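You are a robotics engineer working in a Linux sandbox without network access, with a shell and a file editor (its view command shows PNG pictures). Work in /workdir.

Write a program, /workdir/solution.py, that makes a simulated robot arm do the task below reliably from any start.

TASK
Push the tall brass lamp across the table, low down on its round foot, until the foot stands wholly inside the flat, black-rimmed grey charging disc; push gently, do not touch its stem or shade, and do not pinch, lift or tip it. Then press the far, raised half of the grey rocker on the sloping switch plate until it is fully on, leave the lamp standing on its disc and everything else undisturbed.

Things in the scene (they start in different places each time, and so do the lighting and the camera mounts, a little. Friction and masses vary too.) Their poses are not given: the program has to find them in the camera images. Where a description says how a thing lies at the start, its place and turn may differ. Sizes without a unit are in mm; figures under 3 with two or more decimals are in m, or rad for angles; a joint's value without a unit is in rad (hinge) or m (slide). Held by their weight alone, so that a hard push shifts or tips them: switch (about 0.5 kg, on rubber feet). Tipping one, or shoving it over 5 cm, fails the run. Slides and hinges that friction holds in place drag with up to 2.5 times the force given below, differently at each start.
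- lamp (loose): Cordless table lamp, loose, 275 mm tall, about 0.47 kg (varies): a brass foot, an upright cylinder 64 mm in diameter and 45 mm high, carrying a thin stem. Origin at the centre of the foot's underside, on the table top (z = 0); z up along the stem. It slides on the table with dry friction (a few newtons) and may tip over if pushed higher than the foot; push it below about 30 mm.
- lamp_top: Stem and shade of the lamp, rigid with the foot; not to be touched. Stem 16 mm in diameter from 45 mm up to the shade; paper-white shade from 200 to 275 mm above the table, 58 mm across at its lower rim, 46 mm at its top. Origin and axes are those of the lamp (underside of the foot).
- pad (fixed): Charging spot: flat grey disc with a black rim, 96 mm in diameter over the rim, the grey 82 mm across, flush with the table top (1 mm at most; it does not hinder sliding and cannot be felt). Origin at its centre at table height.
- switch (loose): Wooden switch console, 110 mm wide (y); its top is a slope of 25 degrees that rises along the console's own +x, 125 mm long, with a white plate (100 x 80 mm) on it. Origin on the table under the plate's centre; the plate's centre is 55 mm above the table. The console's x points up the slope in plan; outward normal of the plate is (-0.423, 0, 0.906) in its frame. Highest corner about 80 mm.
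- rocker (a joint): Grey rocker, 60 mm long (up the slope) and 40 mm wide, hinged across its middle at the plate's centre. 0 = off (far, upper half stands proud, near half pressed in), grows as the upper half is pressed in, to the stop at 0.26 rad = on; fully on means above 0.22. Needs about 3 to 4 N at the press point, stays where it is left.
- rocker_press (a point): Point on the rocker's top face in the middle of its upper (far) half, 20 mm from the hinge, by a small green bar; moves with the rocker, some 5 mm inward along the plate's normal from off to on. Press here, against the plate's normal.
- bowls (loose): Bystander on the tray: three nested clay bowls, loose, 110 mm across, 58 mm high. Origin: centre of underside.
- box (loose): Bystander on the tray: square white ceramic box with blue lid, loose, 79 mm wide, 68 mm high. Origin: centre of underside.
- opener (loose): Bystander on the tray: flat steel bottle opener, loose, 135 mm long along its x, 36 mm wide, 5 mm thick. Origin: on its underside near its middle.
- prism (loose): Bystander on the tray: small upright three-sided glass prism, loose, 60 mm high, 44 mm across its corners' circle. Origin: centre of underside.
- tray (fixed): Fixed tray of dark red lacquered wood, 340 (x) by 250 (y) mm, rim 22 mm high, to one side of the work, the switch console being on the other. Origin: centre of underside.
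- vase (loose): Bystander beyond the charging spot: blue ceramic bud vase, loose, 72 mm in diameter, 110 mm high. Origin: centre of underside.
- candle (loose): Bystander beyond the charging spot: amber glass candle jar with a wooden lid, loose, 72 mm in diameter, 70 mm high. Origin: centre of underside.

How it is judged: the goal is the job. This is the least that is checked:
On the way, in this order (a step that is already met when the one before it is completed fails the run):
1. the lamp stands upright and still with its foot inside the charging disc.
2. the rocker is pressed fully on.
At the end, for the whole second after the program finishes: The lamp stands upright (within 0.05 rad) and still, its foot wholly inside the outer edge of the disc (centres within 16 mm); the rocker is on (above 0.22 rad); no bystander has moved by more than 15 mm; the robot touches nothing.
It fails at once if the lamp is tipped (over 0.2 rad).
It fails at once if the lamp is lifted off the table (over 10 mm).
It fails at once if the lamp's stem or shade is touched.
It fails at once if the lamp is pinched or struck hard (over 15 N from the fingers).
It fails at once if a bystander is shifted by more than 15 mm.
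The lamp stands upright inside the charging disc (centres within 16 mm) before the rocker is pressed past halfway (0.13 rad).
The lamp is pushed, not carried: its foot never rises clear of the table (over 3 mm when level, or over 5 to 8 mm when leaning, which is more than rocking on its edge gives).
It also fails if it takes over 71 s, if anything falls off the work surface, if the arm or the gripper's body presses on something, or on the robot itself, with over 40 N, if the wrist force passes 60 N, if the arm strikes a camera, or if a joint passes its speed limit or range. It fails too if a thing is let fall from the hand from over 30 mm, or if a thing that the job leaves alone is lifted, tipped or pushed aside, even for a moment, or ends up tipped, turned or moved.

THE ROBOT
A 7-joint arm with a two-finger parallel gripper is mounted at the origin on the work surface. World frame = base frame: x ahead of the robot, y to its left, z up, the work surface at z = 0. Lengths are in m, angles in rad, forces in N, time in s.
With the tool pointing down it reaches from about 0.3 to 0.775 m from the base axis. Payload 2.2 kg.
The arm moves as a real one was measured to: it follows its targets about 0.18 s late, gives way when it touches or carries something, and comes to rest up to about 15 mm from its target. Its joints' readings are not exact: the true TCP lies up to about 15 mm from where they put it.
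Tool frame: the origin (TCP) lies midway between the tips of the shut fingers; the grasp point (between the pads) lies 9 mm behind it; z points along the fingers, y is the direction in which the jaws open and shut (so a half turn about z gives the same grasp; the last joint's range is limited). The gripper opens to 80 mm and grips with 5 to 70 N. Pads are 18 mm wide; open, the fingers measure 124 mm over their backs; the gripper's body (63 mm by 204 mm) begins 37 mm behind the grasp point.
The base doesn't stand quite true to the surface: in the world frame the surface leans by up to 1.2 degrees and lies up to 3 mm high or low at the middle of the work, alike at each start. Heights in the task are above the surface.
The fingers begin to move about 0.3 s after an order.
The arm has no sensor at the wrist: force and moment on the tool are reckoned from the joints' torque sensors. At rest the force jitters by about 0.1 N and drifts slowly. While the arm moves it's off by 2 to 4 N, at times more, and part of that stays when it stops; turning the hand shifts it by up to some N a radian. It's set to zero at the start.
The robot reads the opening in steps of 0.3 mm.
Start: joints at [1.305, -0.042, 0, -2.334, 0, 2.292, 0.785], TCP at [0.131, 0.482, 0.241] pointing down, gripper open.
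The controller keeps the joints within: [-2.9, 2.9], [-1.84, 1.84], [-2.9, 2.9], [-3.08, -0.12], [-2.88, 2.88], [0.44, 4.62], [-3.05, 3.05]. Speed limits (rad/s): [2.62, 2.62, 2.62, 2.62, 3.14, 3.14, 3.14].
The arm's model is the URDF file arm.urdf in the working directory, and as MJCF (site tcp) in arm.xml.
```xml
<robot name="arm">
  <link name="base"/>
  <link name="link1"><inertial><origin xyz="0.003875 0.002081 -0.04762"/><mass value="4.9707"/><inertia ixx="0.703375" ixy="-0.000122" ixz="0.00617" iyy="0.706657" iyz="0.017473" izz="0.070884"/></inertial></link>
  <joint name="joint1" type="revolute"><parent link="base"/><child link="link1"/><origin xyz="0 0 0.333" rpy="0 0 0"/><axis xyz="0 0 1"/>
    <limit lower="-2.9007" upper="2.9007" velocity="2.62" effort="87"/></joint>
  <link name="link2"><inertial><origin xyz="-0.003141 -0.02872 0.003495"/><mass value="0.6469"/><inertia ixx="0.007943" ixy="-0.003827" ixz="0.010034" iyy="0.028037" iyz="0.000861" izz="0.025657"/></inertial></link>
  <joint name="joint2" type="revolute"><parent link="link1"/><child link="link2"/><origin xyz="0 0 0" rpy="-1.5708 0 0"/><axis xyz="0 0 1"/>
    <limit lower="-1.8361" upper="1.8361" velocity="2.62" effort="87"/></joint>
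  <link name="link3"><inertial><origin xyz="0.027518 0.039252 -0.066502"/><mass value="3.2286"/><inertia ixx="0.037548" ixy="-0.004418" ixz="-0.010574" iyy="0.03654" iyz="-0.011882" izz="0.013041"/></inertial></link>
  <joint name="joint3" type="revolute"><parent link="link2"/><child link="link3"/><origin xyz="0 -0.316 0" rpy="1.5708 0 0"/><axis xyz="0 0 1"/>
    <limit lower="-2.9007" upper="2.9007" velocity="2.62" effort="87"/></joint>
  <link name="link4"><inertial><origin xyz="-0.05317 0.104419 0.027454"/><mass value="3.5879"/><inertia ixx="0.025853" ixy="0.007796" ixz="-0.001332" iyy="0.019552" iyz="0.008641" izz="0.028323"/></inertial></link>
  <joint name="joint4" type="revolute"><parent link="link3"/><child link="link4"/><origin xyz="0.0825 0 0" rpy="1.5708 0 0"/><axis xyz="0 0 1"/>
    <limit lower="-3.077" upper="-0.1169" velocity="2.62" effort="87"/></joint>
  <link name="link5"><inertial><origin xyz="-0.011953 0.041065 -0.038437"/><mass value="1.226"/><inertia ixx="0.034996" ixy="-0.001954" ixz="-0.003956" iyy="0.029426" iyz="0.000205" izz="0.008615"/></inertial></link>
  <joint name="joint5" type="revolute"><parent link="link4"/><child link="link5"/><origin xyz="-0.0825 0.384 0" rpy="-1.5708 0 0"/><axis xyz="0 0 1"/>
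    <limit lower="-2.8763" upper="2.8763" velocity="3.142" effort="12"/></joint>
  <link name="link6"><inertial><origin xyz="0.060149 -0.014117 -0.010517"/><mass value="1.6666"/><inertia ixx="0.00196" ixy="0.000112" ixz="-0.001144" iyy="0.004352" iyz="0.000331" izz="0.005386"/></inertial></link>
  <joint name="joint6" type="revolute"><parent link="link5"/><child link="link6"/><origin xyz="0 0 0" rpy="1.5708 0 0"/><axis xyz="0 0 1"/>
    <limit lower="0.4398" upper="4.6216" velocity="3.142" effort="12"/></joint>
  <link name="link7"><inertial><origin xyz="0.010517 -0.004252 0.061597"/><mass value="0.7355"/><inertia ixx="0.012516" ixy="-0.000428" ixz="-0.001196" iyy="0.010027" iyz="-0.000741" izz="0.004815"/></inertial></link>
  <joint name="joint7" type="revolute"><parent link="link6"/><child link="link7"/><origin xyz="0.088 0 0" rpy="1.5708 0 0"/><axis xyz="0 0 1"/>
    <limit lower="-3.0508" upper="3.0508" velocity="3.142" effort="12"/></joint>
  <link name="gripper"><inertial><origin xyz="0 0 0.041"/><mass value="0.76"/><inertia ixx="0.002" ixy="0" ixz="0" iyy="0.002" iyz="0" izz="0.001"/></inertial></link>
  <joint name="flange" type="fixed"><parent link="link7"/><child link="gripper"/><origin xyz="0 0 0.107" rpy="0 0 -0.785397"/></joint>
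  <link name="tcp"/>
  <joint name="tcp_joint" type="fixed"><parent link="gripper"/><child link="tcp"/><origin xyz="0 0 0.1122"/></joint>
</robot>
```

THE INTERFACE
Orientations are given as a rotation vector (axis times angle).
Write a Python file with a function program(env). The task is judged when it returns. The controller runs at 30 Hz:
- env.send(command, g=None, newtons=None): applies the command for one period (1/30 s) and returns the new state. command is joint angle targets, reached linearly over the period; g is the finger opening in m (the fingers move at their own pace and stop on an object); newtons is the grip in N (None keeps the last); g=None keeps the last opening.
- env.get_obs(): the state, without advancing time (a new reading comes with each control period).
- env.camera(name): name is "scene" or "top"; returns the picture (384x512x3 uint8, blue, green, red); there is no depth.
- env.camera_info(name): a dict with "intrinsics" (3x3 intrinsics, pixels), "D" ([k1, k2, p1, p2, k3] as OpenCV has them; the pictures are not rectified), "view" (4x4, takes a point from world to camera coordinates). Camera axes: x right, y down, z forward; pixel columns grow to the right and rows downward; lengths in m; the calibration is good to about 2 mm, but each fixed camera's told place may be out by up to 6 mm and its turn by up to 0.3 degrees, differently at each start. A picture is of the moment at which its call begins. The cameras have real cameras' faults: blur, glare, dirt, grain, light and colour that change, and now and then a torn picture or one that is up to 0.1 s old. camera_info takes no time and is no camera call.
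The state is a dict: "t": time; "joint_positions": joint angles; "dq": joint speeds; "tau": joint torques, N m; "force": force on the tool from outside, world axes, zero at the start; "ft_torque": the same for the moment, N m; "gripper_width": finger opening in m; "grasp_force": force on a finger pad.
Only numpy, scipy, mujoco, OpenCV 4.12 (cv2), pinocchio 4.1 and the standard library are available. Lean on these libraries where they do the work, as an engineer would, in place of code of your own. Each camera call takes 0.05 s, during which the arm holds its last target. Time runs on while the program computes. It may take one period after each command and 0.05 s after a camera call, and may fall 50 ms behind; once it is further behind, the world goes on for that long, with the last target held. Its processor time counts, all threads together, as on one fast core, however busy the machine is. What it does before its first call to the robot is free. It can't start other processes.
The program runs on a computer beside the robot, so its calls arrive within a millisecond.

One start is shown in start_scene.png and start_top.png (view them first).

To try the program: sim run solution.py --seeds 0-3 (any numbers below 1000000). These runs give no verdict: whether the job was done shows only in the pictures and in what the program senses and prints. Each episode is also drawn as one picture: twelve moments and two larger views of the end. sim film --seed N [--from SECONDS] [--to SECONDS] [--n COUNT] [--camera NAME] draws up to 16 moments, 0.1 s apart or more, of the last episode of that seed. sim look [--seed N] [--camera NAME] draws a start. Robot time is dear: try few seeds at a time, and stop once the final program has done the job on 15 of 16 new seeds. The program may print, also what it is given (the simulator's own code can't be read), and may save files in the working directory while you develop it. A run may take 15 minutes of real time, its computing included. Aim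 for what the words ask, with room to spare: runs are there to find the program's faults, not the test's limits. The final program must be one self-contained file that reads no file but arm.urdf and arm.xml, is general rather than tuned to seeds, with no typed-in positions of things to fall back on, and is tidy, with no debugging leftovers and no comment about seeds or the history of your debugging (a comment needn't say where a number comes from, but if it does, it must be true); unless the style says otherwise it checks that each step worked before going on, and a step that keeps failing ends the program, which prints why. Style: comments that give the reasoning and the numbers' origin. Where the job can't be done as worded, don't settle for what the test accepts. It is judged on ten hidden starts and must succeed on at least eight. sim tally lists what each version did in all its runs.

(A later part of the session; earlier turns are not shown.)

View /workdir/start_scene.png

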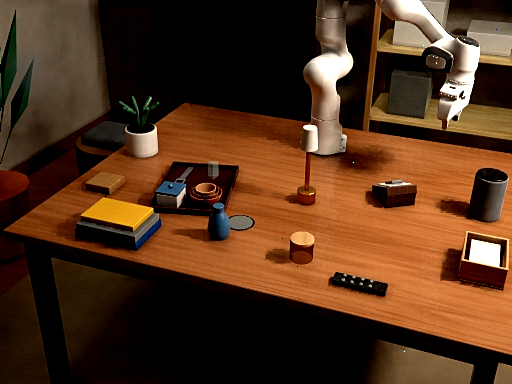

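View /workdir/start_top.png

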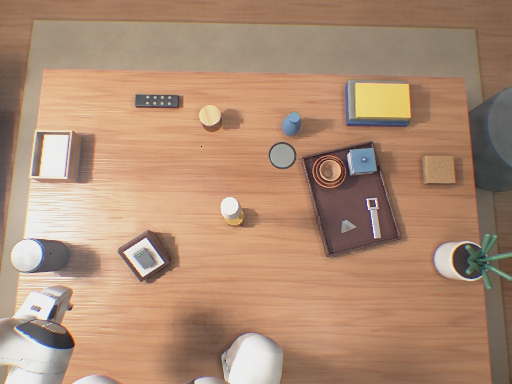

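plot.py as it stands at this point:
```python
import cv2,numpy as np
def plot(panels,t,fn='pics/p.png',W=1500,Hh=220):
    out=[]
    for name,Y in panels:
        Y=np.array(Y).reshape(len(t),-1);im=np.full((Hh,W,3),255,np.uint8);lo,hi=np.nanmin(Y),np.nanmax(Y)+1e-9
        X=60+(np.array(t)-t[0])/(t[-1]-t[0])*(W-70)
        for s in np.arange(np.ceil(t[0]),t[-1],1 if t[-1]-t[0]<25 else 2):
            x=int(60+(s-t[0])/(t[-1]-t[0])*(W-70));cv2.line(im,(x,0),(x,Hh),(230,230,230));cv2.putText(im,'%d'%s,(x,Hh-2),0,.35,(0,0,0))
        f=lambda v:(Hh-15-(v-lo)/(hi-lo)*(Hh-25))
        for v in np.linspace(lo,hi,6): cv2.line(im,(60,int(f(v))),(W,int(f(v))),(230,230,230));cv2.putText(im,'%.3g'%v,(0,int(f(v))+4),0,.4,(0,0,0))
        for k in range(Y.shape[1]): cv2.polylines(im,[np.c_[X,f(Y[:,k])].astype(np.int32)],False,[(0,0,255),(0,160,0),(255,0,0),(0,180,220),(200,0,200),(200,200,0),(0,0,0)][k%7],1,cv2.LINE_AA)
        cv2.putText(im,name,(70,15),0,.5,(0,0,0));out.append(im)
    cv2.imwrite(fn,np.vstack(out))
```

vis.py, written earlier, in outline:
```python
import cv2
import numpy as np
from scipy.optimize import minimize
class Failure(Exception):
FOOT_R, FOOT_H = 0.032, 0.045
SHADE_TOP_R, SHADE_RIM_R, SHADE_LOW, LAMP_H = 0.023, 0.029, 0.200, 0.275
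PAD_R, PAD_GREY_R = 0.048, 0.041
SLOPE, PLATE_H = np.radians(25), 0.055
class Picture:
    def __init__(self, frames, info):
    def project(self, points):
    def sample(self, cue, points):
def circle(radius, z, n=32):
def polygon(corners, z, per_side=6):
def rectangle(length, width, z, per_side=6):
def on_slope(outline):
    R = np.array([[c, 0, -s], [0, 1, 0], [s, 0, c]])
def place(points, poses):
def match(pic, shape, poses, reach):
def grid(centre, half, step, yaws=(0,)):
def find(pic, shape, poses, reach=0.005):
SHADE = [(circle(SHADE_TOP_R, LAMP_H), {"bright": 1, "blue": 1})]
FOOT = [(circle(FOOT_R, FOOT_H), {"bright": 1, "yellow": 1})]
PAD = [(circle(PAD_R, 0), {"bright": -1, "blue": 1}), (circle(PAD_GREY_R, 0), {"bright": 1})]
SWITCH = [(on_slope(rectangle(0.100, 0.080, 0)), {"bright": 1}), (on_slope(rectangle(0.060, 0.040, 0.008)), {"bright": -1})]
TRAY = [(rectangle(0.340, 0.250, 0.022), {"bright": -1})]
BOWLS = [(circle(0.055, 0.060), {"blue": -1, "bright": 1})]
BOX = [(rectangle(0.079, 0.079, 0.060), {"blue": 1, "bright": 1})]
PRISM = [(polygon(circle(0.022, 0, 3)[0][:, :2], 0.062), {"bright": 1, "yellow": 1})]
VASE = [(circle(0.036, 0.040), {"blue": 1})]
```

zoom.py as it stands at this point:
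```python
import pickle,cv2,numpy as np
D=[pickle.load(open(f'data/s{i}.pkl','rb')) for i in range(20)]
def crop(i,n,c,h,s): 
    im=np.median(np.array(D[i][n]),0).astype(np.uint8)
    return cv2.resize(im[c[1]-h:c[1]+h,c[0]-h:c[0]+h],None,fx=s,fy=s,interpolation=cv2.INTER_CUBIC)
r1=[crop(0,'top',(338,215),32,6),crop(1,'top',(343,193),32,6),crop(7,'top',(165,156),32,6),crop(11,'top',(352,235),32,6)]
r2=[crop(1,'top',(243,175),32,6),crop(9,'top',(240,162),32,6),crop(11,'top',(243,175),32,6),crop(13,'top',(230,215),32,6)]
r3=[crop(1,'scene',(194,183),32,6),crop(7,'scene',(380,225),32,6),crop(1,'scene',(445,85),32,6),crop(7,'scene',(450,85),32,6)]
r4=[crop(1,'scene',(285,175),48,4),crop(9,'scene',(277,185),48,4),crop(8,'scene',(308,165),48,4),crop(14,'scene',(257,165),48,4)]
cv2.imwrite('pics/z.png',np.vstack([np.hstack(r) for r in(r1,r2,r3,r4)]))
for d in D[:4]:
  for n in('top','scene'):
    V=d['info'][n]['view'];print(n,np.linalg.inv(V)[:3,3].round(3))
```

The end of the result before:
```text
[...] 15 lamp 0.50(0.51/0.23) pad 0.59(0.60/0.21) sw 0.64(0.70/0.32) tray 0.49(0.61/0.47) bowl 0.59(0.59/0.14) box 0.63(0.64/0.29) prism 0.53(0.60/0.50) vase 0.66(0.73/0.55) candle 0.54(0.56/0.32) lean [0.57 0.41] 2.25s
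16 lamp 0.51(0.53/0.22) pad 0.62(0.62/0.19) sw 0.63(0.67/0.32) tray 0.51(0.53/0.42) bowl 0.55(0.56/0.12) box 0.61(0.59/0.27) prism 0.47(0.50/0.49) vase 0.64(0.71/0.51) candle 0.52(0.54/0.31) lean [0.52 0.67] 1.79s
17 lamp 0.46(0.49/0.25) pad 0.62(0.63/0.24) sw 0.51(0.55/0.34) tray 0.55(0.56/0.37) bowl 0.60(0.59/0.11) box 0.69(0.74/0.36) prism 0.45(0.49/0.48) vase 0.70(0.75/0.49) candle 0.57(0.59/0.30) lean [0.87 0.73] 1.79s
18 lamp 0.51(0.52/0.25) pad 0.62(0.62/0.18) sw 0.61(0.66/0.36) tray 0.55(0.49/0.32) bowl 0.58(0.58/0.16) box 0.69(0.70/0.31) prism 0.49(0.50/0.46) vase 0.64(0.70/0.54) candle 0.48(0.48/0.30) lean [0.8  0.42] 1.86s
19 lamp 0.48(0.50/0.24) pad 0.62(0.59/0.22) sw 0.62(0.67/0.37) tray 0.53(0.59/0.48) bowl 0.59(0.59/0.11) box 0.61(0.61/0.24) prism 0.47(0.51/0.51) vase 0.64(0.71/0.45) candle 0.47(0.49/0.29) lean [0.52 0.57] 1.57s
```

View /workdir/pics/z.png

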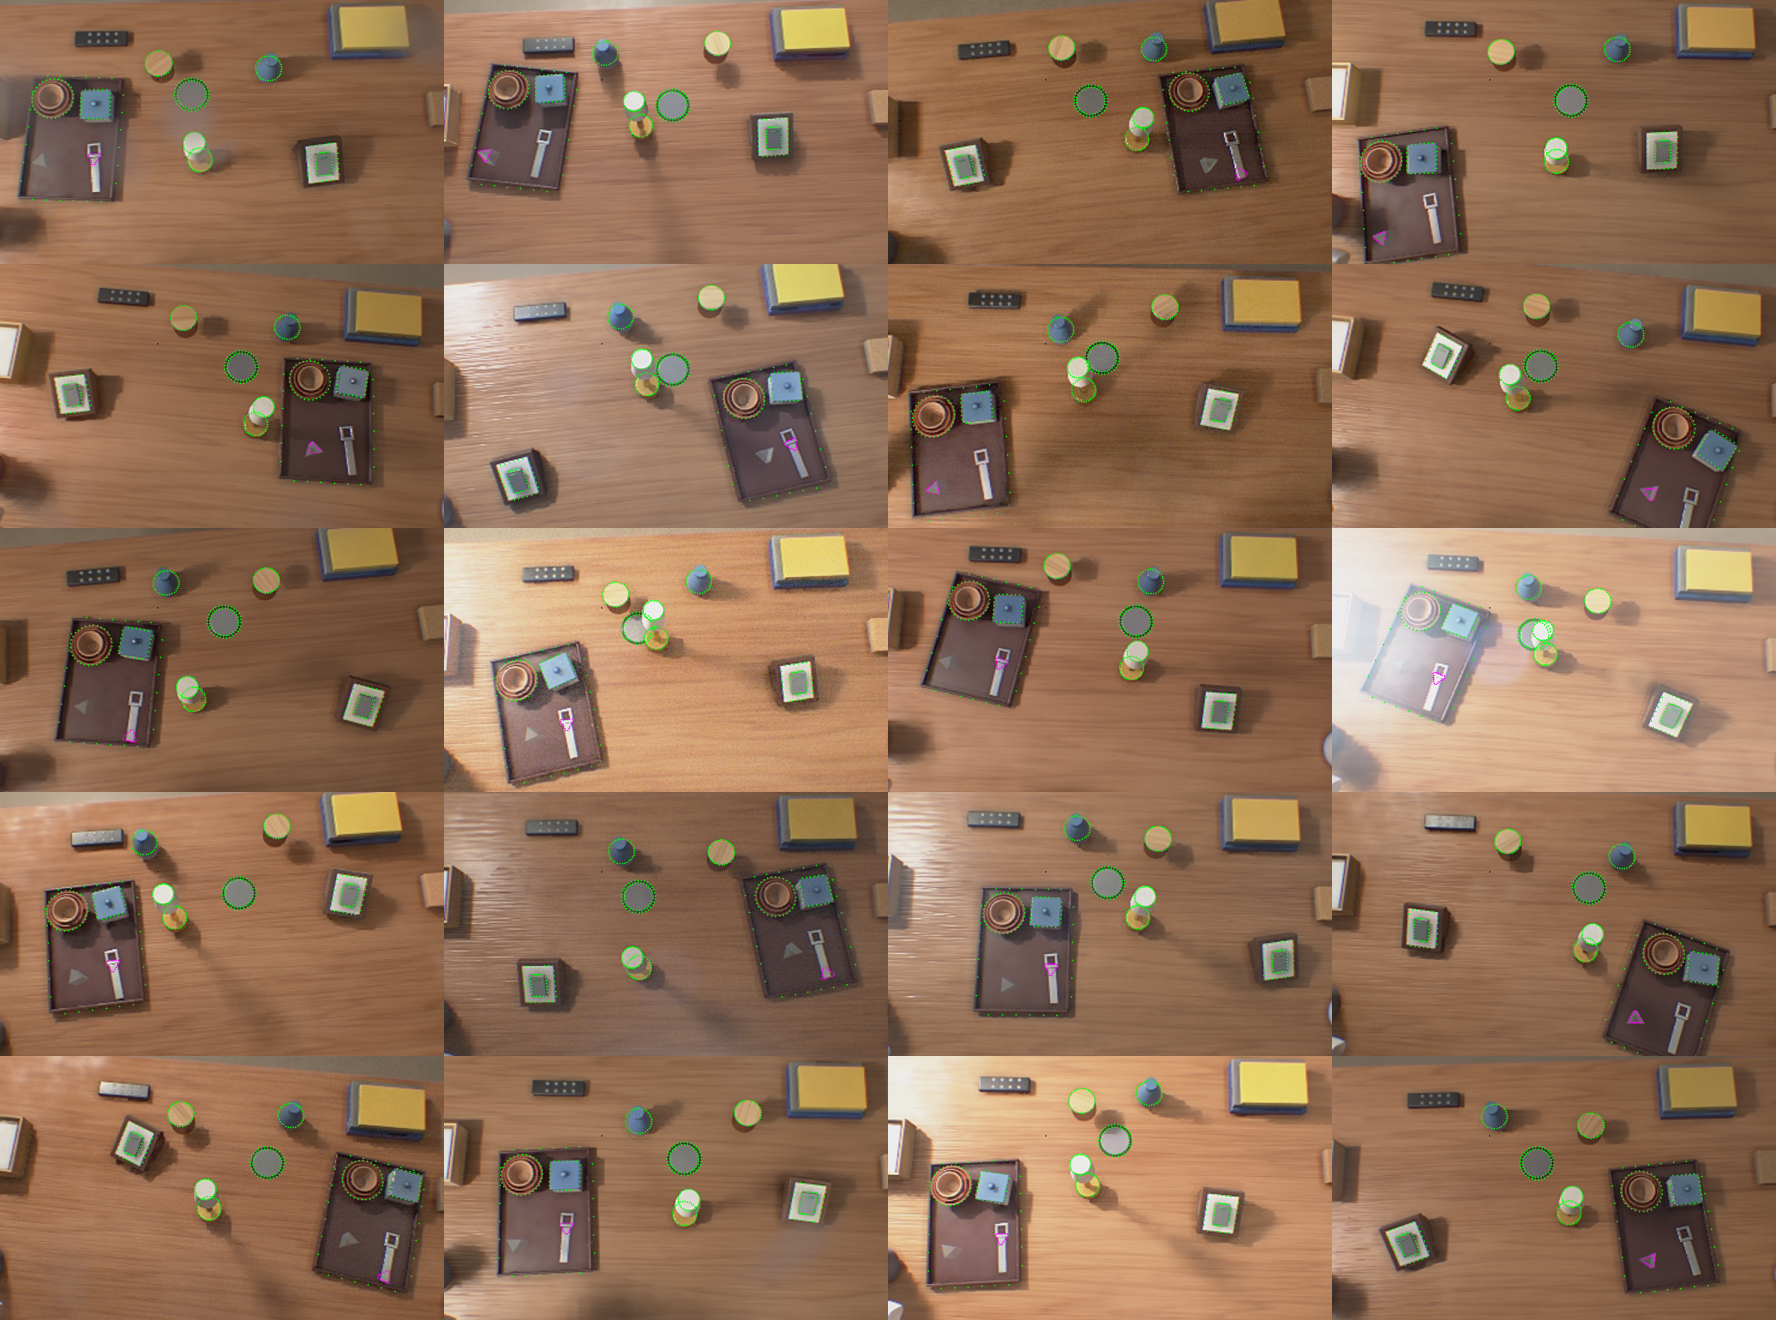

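```bash
cd /workdir; cat > kin.py <<'E'
import numpy as np, mujoco
from scipy.spatial.transform import Rotation as Rot, Slerp
m=mujoco.MjModel.from_xml_path('arm.xml'); d=mujoco.MjData(m)
LO=np.array([-2.9,-1.84,-2.9,-3.08,-2.88,.44,-3.05])+.05;HI=np.array([2.9,1.84,2.9,-.12,2.88,4.62,3.05])-.05
def fk(q):
    d.qpos[:]=q; mujoco.mj_kinematics(m,d); return d.site_xpos[0].copy(), d.site_xmat[0].reshape(3,3).copy()
def jac(q):
    fk(q);J=np.zeros((6,7));mujoco.mj_comPos(m,d); mujoco.mj_jacSite(m,d,J[:3],J[3:],0);return J
def ik(p,R,q):
    q=q.copy()
    for i in range(40):
        pp,RR=fk(q);J=jac(q)
        e=np.r_[p-pp,Rot.from_matrix(R@RR.T).as_rotvec()]
        A=np.r_[J*100*np.array([1,1,1,.3,.3,.3])[:,None],np.eye(7)[[2,4]]*.1,np.eye(7)*.03]
        dq=np.linalg.lstsq(A,np.r_[e*100*[1,1,1,.3,.3,.3],-q[[2,4]]*.1,np.zeros(7)],rcond=None)[0]
        q=np.clip(q+dq*min(1,.3/np.abs(dq).max()),LO,HI)
        if np.abs(dq).max()<1e-4:break
    return q
def ori(h,t): return (Rot.from_euler('z',h)*Rot.from_euler('y',-t)*Rot.from_euler('x',np.pi)).as_matrix()
def seedq(p): return np.array([np.arctan2(p[1],p[0]),.4,0,-2.3,0,3,.785])
def look_ori(p,eye,a=np.radians(55)):
    ray=p-eye;ray/=np.linalg.norm(ray);h=np.arctan2(p[1],p[0])
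    y=np.cross(ray,[-np.cos(h),-np.sin(h),0]);y/=np.linalg.norm(y);u=np.cross(y,ray)
    z=ray*np.cos(a)+u*np.sin(a);return np.c_[np.cross(y,z),y,z]
if __name__=='__main__':
    np.set_printoptions(precision=2,suppress=True)
    for p in([.35,0,.02],[.4,.1,.02],[.5,.1,.02],[.63,0,.02]):
        for h in(0,.5,1,-1):
            p=np.array(p);q=ik(p,ori(h,.52),seedq(p));print(p,h,q,np.linalg.norm(fk(q)[0]-p).round(4),np.linalg.svd(jac(q))[1][-1].round(3))
    for p in([.5,-.1,.1],[.45,-.25,.12],[.6,-.25,.12],[.4,.4,.15],[.65,.3,.15]):
        p=np.array(p);R=look_ori(p,np.array([.29,0,1.2]));q=ik(p,R,seedq(p));print(p,R[:,2],R[:,1],q,np.linalg.norm(fk(q)[0]-p).round(4))
E
python3 kin.py
```

```text
[0.35 0.   0.02] 0 [-0.    0.58  0.   -2.97  0.    4.07  0.79] 0.0 0.147
[0.35 0.   0.02] 0.5 [-0.59  0.56  0.26 -2.95 -0.39  3.87  0.24] 0.0 0.124
[0.35 0.   0.02] 1 [-1.3   0.64  0.81 -2.9  -0.31  3.38 -0.5 ] 0.0 0.101
[0.35 0.   0.02] -1 [ 1.3   0.64 -0.81 -2.9   0.31  3.38  2.07] 0.0 0.101
[0.4  0.1  0.02] 0 [ 0.52  0.55 -0.13 -2.82  0.21  3.85  1.02] 0.0 0.16
[0.4  0.1  0.02] 0.5 [-0.04  0.55  0.14 -2.82 -0.21  3.85  0.55] 0.0 0.159
[0.4  0.1  0.02] 1 [-0.76  0.63  0.65 -2.77 -0.35  3.5  -0.11] 0.0 0.12
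[0.4  0.1  0.02] -1 [ 1.49  0.68 -0.91 -2.68  0.08  3.08  2.4 ] 0.0 0.138
[0.5  0.1  0.02] 0 [ 0.44  0.59 -0.16 -2.55  0.15  3.64  0.96] 0.0 0.177
[0.5  0.1  0.02] 0.5 [-0.18  0.6   0.26 -2.55 -0.22  3.61  0.5 ] 0.0 0.166
[0.5  0.1  0.02] 1 [-0.74  0.73  0.73 -2.49 -0.15  3.29 -0.27] 0.0 0.168
[0.5  0.1  0.02] -1 [ 1.19  0.73 -0.81 -2.4  -0.09  2.97  2.41] 0.0 0.178
[0.63 0.   0.02] 0 [ 0.    0.71 -0.   -2.18  0.    3.41  0.79] 0.0 0.19
[0.63 0.   0.02] 0.5 [-0.55  0.79  0.49 -2.15 -0.06  3.26  0.09] 0.0 0.192
[0.63 0.   0.02] 1 [-0.7   0.83  0.64 -2.03  0.17  2.92 -0.65] 0.0 0.18
[0.63 0.   0.02] -1 [ 0.7   0.83 -0.64 -2.03 -0.17  2.92  2.22] 0.0 0.18
[ 0.5 -0.1  0.1] [-0.68  0.1  -0.73] [ 0.2   0.98 -0.05] [-0.18  0.68 -0.01 -1.66 -0.02  1.58 -2.32] 0.0
[ 0.45 -0.25  0.12] [-0.63  0.24 -0.74] [ 0.48  0.87 -0.13] [-0.45  0.64 -0.03 -1.67 -0.06  1.58 -2.26] 0.0
[ 0.6  -0.25  0.12] [-0.57  0.15 -0.81] [ 0.38  0.92 -0.1 ] [-0.35  1.09 -0.03 -0.85 -0.05  1.31 -2.3 ] 0.0
[0.4  0.4  0.15] [-0.53 -0.31 -0.79] [-0.69  0.69  0.19] [ 0.71  0.68  0.03 -1.49  0.11  1.53  3.  ] 0.0
[0.65 0.3  0.15] [-0.52 -0.13 -0.84] [-0.42  0.9   0.11] [ 0.39  1.26  0.03 -0.46  0.06  1.15  3.  ] 0.0399
```

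```bash
cd /workdir; sed -i 's/y=np.cross(ray,\[-np.cos(h),-np.sin(h),0\])/y=np.cross(ray,[np.cos(h),np.sin(h),0])/' kin.py; python3 kin.py | tail -5
cat > exp2.py <<'E'
import sys; sys.path.insert(0,'/workdir')
from kin import *
import pickle,zlib
def program(env):
    L=[];P=[];S={'q':np.array([1.305,-0.042,0,-2.334,0,2.292,0.785])}
    info={n:env.camera_info(n) for n in('top','scene')};eye=np.linalg.inv(info['top']['view'])[:3,3]
    def send(q,g=None):
        o=env.send(q,g); S['q']=q; L.append((q.copy(),o)); return o
    def hold(T,g=None):
        for i in range(int(T*30)): send(S['q'],g)
    def jm(p,R,T):
        p=np.array(p);q0=S['q'];q1=ik(p,R,seedq(p));n=int(T*30)
        for i in range(1,n+1):
            s=i/n;s=s**3*(10-15*s+6*s*s);send(q0+s*(q1-q0),.036)
    def move(p,T,stop=None):
        p0,R=fk(S['q']); n=int(T*30)
        for i in range(1,n+1):
            o=send(ik(p0+i/n*(np.array(p)-p0),R,S['q']))
            if stop and stop(o): return
    def snap(tag):
        P.append((tag,env.get_obs(),[env.camera('top') for i in range(5)],[env.camera('scene') for i in range(3)]))
    def look(p,T=2,a=55,roll=0):
        p=np.array(p);ray=(p-eye)/np.linalg.norm(p-eye)
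        jm(p,Rot.from_rotvec(ray*roll).as_matrix()@look_ori(p,eye,np.radians(a)),T);hold(.7);snap('look')
    def touch():
        p=fk(S['q'])[0];f0=env.get_obs()['force']
        move([p[0],p[1],-.03],(p[2]+.03)/.02,lambda o:o['force'][2]-f0[2]>6); hold(.4); snap('touch')
    snap('start')
    jm([.33,.1,.33],ori(0.3,0.3),2.2)
    look([.5,-.08,.12],2.5);look([.47,-.22,.12],1.5);look([.47,-.15,.12],2,roll=.6);look([.5,-.1,.12],2.5,roll=-.5)
    look([.55,-.12,.35]);look([.66,-.12,.14]);
    jm([.62,-.12,.05],ori(0,.52),2);hold(.5);touch();move([.62,-.12,.05],.7)
    jm([.40,-.05,.05],ori(0,.52),2);hold(.5);touch();move([.40,-.05,.025],.7);hold(1)
    move([.5,-.1,.025],3.5);hold(1);move([.51,-.1,.025],1);hold(1);move([.45,-.1,.025],2);hold(.5);move([.45,-.1,.15],1)
    look([.38,-.38,.15],2.5)
    pickle.dump((L,P,info),open('data/e2_%d.pkl'%(zlib.crc32(info['top']['view'].tobytes())%1000),'wb'))
E
sim run exp2.py --seeds 12; sim run exp2.py --seeds 1; ls -t data | head -3
```

```text
[ 0.5 -0.1  0.1] [ 0.9 -0.2 -0.4] [-0.2  -0.98  0.05] [-0.18  0.78  0.   -2.59  0.04  4.53  0.74] 0.0
[ 0.45 -0.25  0.12] [ 0.79 -0.49 -0.36] [-0.48 -0.87  0.13] [-0.47  0.74  0.   -2.6   0.08  4.54  0.66] 0.0
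[ 0.6  -0.25  0.12] [ 0.88 -0.4  -0.27] [-0.38 -0.92  0.1 ] [-0.38  0.89  0.   -2.16  0.05  4.35  0.67] 0.0
[0.4  0.4  0.15] [ 0.64  0.72 -0.28] [ 0.69 -0.69 -0.19] [ 0.75  0.73 -0.   -2.47 -0.09  4.49  0.98] 0.0
[0.65 0.3  0.15] [ 0.88  0.43 -0.2 ] [ 0.42 -0.9  -0.11] [ 0.42  0.93 -0.   -1.95 -0.04  4.24  0.92] 0.0
seed 12: ran (50.4 s)
  peaks (forces smoothed over 0.04 s; joint_speed as a share of its limit): {'wrist_N': 7.02, 'joint_speed': 0.66}
seed 12 drawn, picture: /workdir/pics/film_22_12.png
1 run
seed 1: ran (50.57 s)
  peaks (forces smoothed over 0.04 s; joint_speed as a share of its limit): {'wrist_N': 10.75, 'joint_speed': 0.66}
seed 1 drawn, picture: /workdir/pics/film_23_1.png
1 run
e2_325.pkl
e2_939.pkl
e1.pkl
```

```bash
cd /workdir; cat > an2.py <<'E'
from kin import *;from plot import *;import pickle
rows=[]
for f in('939','325'):
  L,P,I=pickle.load(open(f'data/e2_{f}.pkl','rb'))
  t=[o['t'] for q,o in L]
  pc=np.array([fk(q)[0] for q,o in L]);pm=np.array([fk(o['joint_positions'])[0] for q,o in L])
  k=np.array(t)>22;T=np.array(t)[k]
  plot([('cmd',pc[k]),('err mm',np.clip((pm-pc)[k]*1e3,-15,15)),('qerr',np.clip([o['joint_positions']-q for q,o in L],-.04,.04)[k]),('F',np.array([o['force'] for q,o in L])[k]),('z',np.clip(np.c_[pc[:,2],pm[:,2]],-1,.04)[k]*1e3)],T,Hh=260)
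  n='top';ims=[]
  for tag,o,T,S in P[1:]:
    im=np.median(np.array(T),0).astype(np.uint8);p,R=fk(o['joint_positions']);V=I[n]['view']
    print(tag,p.round(4),o['joint_positions'].round(2))
    w=o['gripper_width']/2
    pts=np.array([p+R@[a,b,0] for a in(-.009,.009) for b in(-w,w)]+[p])
    uv=cv2.projectPoints(pts,cv2.Rodrigues(V[:3,:3])[0],V[:3,3],I[n]['intrinsics'],I[n]['D'])[0][:,0]
    c=uv[-1].round().astype(int);h=42 if tag=='touch' else 21;s=168//h
    z=cv2.resize(im[c[1]-h:c[1]+h,c[0]-h:c[0]+h],None,fx=s,fy=s,interpolation=cv2.INTER_CUBIC)
    for u in uv: cv2.circle(z,tuple(((u-c+h+.5)*s).astype(int)),2,(0,255,0),-1)
    cv2.putText(z,tag,(5,15),0,.6,(0,0,0));ims.append(z)
  ims.append(ims[-1]*0)
  rows+=[np.hstack(ims[:5]),np.hstack(ims[5:10])]
cv2.imwrite('pics/z.png',np.vstack(rows))
E
python3 an2.py
```

View /workdir/pics/film_22_12.png

View /workdir/pics/p.png

View /workdir/pics/z.png

```text
look [ 0.4962 -0.0753  0.1172] [-0.12  0.69 -0.01 -2.66  0.03  4.48  0.75]
look [ 0.467  -0.2156  0.1184] [-0.39  0.72 -0.01 -2.61  0.07  4.5   0.68]
look [ 0.4667 -0.1502  0.122 ] [-0.09  0.74  0.16 -2.52  0.9   4.47  0.81]
look [ 0.5052 -0.0986  0.1134] [-0.5   0.71  0.02 -2.55 -0.66  4.34  0.54]
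look [ 0.5545 -0.1203  0.3446] [-0.2   0.07  0.01 -2.66  0.06  4.01  0.63]
look [ 0.6547 -0.1211  0.1357] [-0.17  0.84  0.01 -2.15  0.05  4.27  0.68]
touch [ 0.6128 -0.1162  0.0091] [-0.42  0.74  0.2  -2.17 -0.05  3.39  0.56]
touch [ 0.3947 -0.0489  0.0079] [-0.27  0.6   0.07 -2.84 -0.1   3.95  0.65]
look [ 0.3775 -0.3756  0.1475] [-0.75  0.69  0.01 -2.58  0.09  4.52  0.59]
look [ 0.4963 -0.0754  0.1172] [-0.13  0.71 -0.01 -2.65  0.02  4.5   0.76]
look [ 0.467  -0.2158  0.1184] [-0.39  0.73 -0.01 -2.61  0.06  4.52  0.7 ]
look [ 0.4666 -0.1501  0.122 ] [-0.09  0.74  0.15 -2.52  0.88  4.48  0.83]
look [ 0.5052 -0.0986  0.1134] [-0.48  0.72  0.   -2.54 -0.67  4.37  0.55]
look [ 0.5543 -0.1209  0.3445] [-0.2   0.08  0.   -2.66  0.05  4.04  0.65]
look [ 0.6546 -0.1218  0.1357] [-0.17  0.85  0.   -2.14  0.05  4.28  0.69]
touch [ 0.6128 -0.1163  0.0087] [-0.42  0.74  0.2  -2.17 -0.05  3.39  0.56]
touch [ 0.3948 -0.0489  0.008 ] [-0.27  0.6   0.07 -2.84 -0.1   3.94  0.65]
look [ 0.3775 -0.3756  0.1475] [-0.76  0.69  0.01 -2.58  0.08  4.52  0.61]
```

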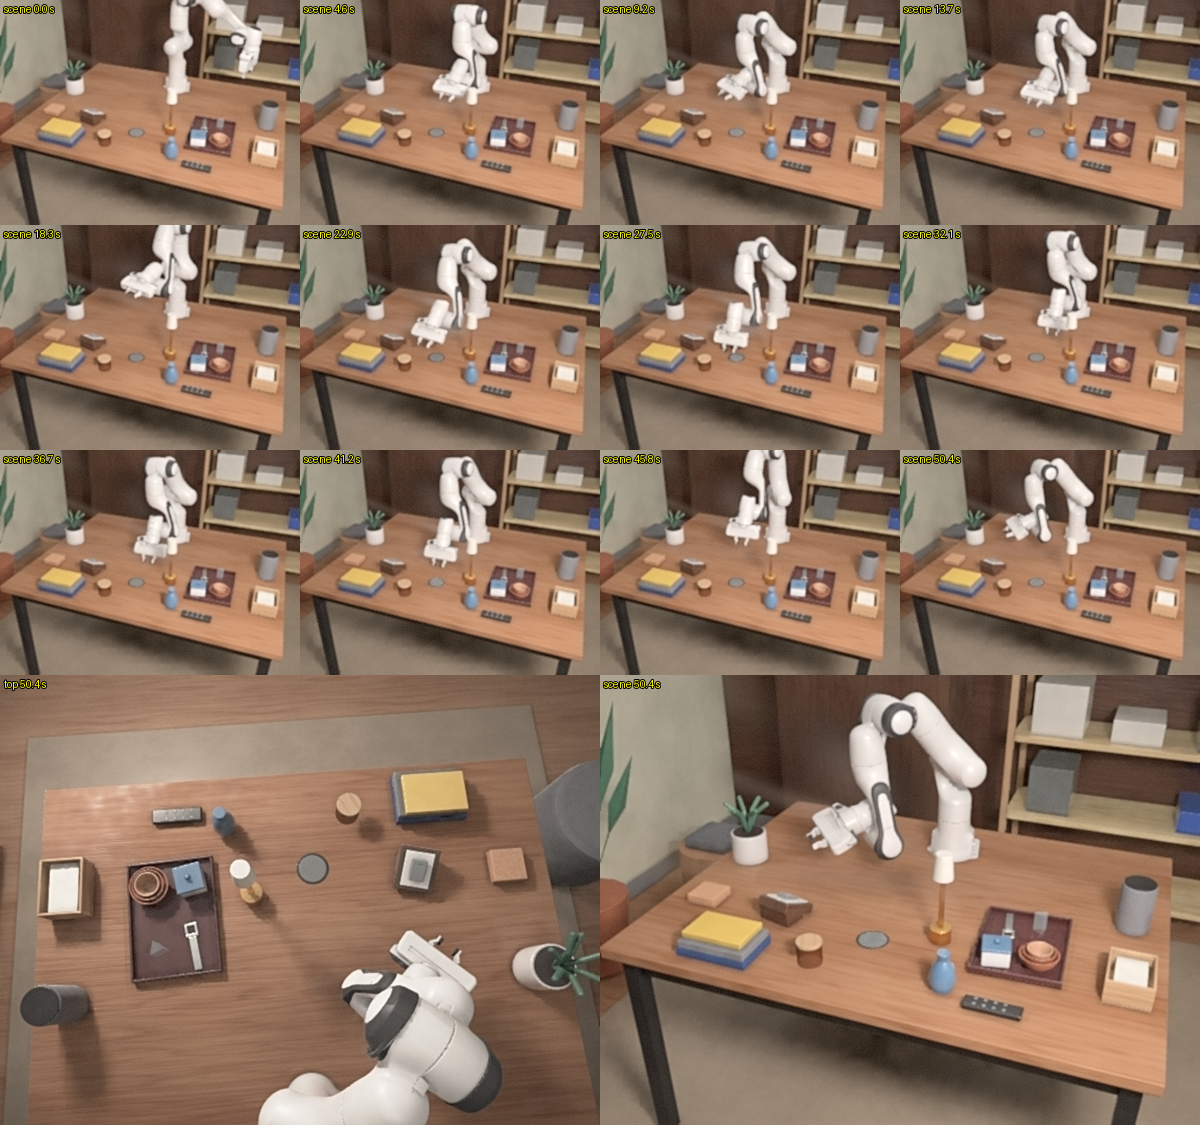

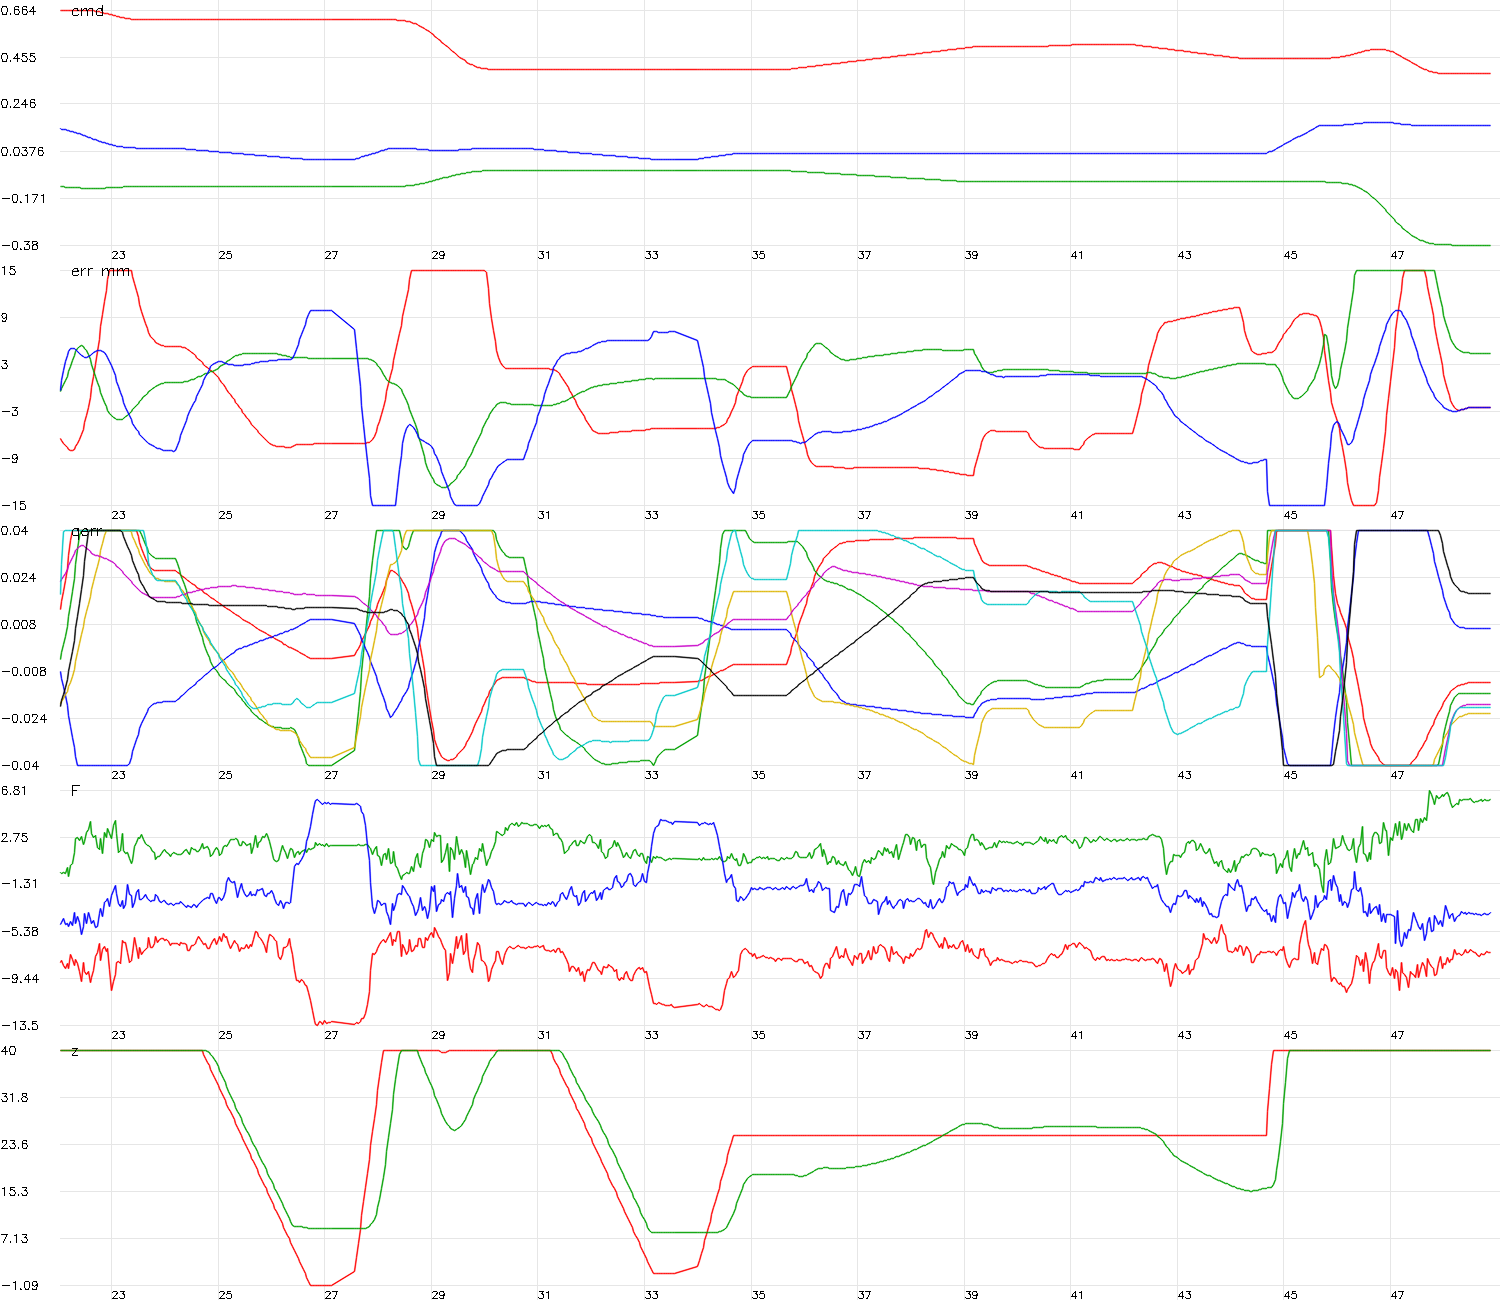

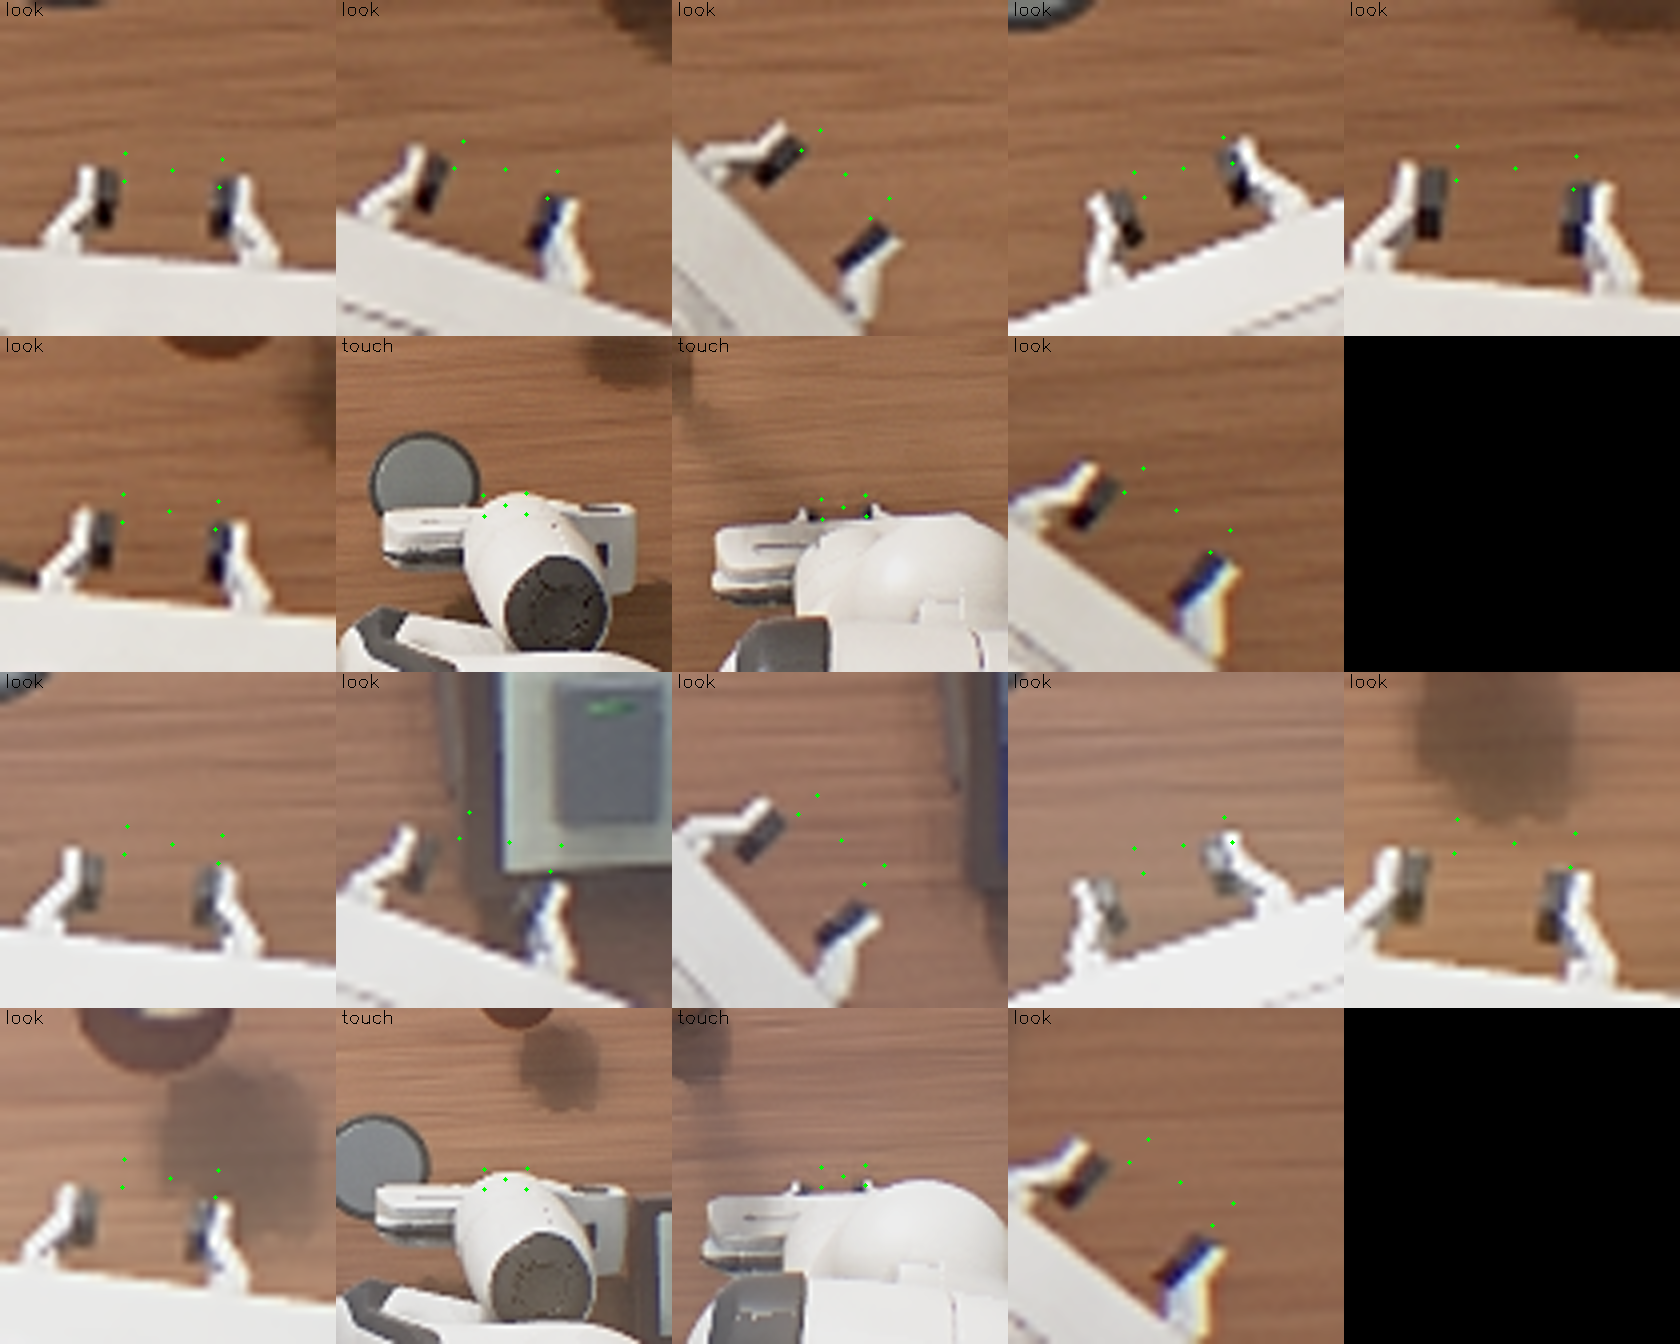

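```bash
cd /workdir; cat > an3.py <<'E'
from kin import *;from vis import *;import pickle
np.set_printoptions(precision=3,suppress=True,linewidth=150)
def fingers(R,z,w):
    rows={'pad':[],'back':[],'tip':[],'body':[]}
    for s in(1,-1):
        for d in np.linspace(.002,.014,5):
            rows['pad'].append([.004,s*(w/2+.008),-d,0,-s,0]);rows['back'].append([.004,s*(w/2+.0145),-d,0,s,0])
        for y in(.010,.0125):rows['tip'].append([.009,s*(w/2+y),0,0,0,1.2])
        for y in(0,.005,.055,.065,.075):rows['body'].append([.021,s*y,-.046,0,0,1.2])
    return {k:[((np.array(v)[:,:3]@R.T+[0,0,z],np.array(v)[:,3:]@R.T),{'bright':1})] for k,v in rows.items()}
for f in('939','325'):
  L,P,I=pickle.load(open(f'data/e2_{f}.pkl','rb'))
  for tag,o,T,S in P:
    if tag!='look':continue
    pic=Picture(T,I['top']);p,R=fk(o['joint_positions']);F=fingers(R,p[2],o['gripper_width'])
    out=[]
    for ks in(['pad','back','tip','body'],['pad','back','tip']):
        sh=sum((F[k] for k in ks),[]);g=grid(p[:2],.025,.0005);sc=np.concatenate([match(pic,sh,x,.003) for x in np.array_split(g,5)]);b=g[sc.argmax()]
        out+=[(b[:2]-p[:2])*1e3,sc.max().round(2),sc[np.linalg.norm(g-b,axis=1)>.008].max().round(2)]
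    print(p,*out)
  t=np.array([o['t'] for q,o in L]);Q=np.array([o['joint_positions'] for q,o in L]);C=np.array([q for q,o in L]);V=np.array([o['dq'] for q,o in L])
  A=np.gradient(V,t,axis=0)
  for j in range(7):
    k=(np.abs(V[:,j])>.02);X=np.c_[V[k,j],np.sign(V[k,j]),A[k,j],np.ones(k.sum())];y=(C-Q)[k,j];b=np.linalg.lstsq(X,y,rcond=None)[0];print(j,b,np.std(y-X@b))
E
python3 an3.py
```

```text
[ 0.496 -0.075  0.117] [-6.   3.5] 0.67 0.27 [-5.   3.5] 0.67 0.33
[ 0.467 -0.216  0.118] [-6.   6.5] 0.68 0.27 [-5.5  6. ] 0.67 0.33
[ 0.467 -0.15   0.122] [-6.  6.] 0.63 0.3 [-5.5  5. ] 0.63 0.39
[ 0.505 -0.099  0.113] [-4.5  4.5] 0.69 0.24 [-4.   4.5] 0.68 0.33
[ 0.554 -0.12   0.345] [-6.5  4. ] 0.73 0.32 [-6.5  4. ] 0.73 0.43
[ 0.655 -0.121  0.136] [-6.5  4. ] 0.69 0.28 [-6.  4.] 0.68 0.35
[ 0.377 -0.376  0.147] [-5.   9.5] 0.7 0.29 [-4.5  9. ] 0.71 0.37
0 [ 0.149  0.018  0.013 -0.006] 0.007285164960433389
1 [ 0.208  0.027  0.027 -0.008] 0.007001084512814803
2 [0.184 0.01  0.011 0.004] 0.007851923453585864
3 [ 0.23   0.02   0.026 -0.001] 0.008990486612463645
4 [ 0.155  0.022  0.01  -0.002] 0.010020121647726445
5 [ 0.172  0.019  0.013 -0.002] 0.007201352844254781
6 [0.158 0.027 0.009 0.002] 0.010683000067357418
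[ 0.496 -0.075  0.117] [-10.5   9.5] 0.62 0.26 [-10.5   9.5] 0.61 0.34
[ 0.467 -0.216  0.118] [-9.5 12. ] 0.68 0.25 [-9.5 12. ] 0.67 0.3
[ 0.467 -0.15   0.122] [-10.   11.5] 0.64 0.26 [-10.   11.5] 0.64 0.35
[ 0.505 -0.099  0.113] [-9. 10.] 0.58 0.2 [-9. 10.] 0.56 0.29
[ 0.554 -0.121  0.345] [-9.5  9.5] 0.66 0.24 [-9.5  9.5] 0.66 0.32
[ 0.655 -0.122  0.136] [-11.5  10.5] 0.6 0.26 [-10.5  10.5] 0.6 0.32
[ 0.377 -0.376  0.147] [-8. 15.] 0.68 0.28 [-7.5 14.5] 0.67 0.37
0 [ 0.148  0.017  0.013 -0.007] 0.007301175462607315
1 [ 0.209  0.026  0.027 -0.008] 0.006754615312656553
2 [0.184 0.01  0.011 0.004] 0.007837630866618952
3 [ 0.231  0.02   0.026 -0.001] 0.00905118451388623
4 [ 0.155  0.023  0.009 -0.002] 0.010157328139099557
5 [ 0.172  0.019  0.013 -0.002] 0.007329905648222609
6 [0.158 0.026 0.009 0.002] 0.010784062624969795
```

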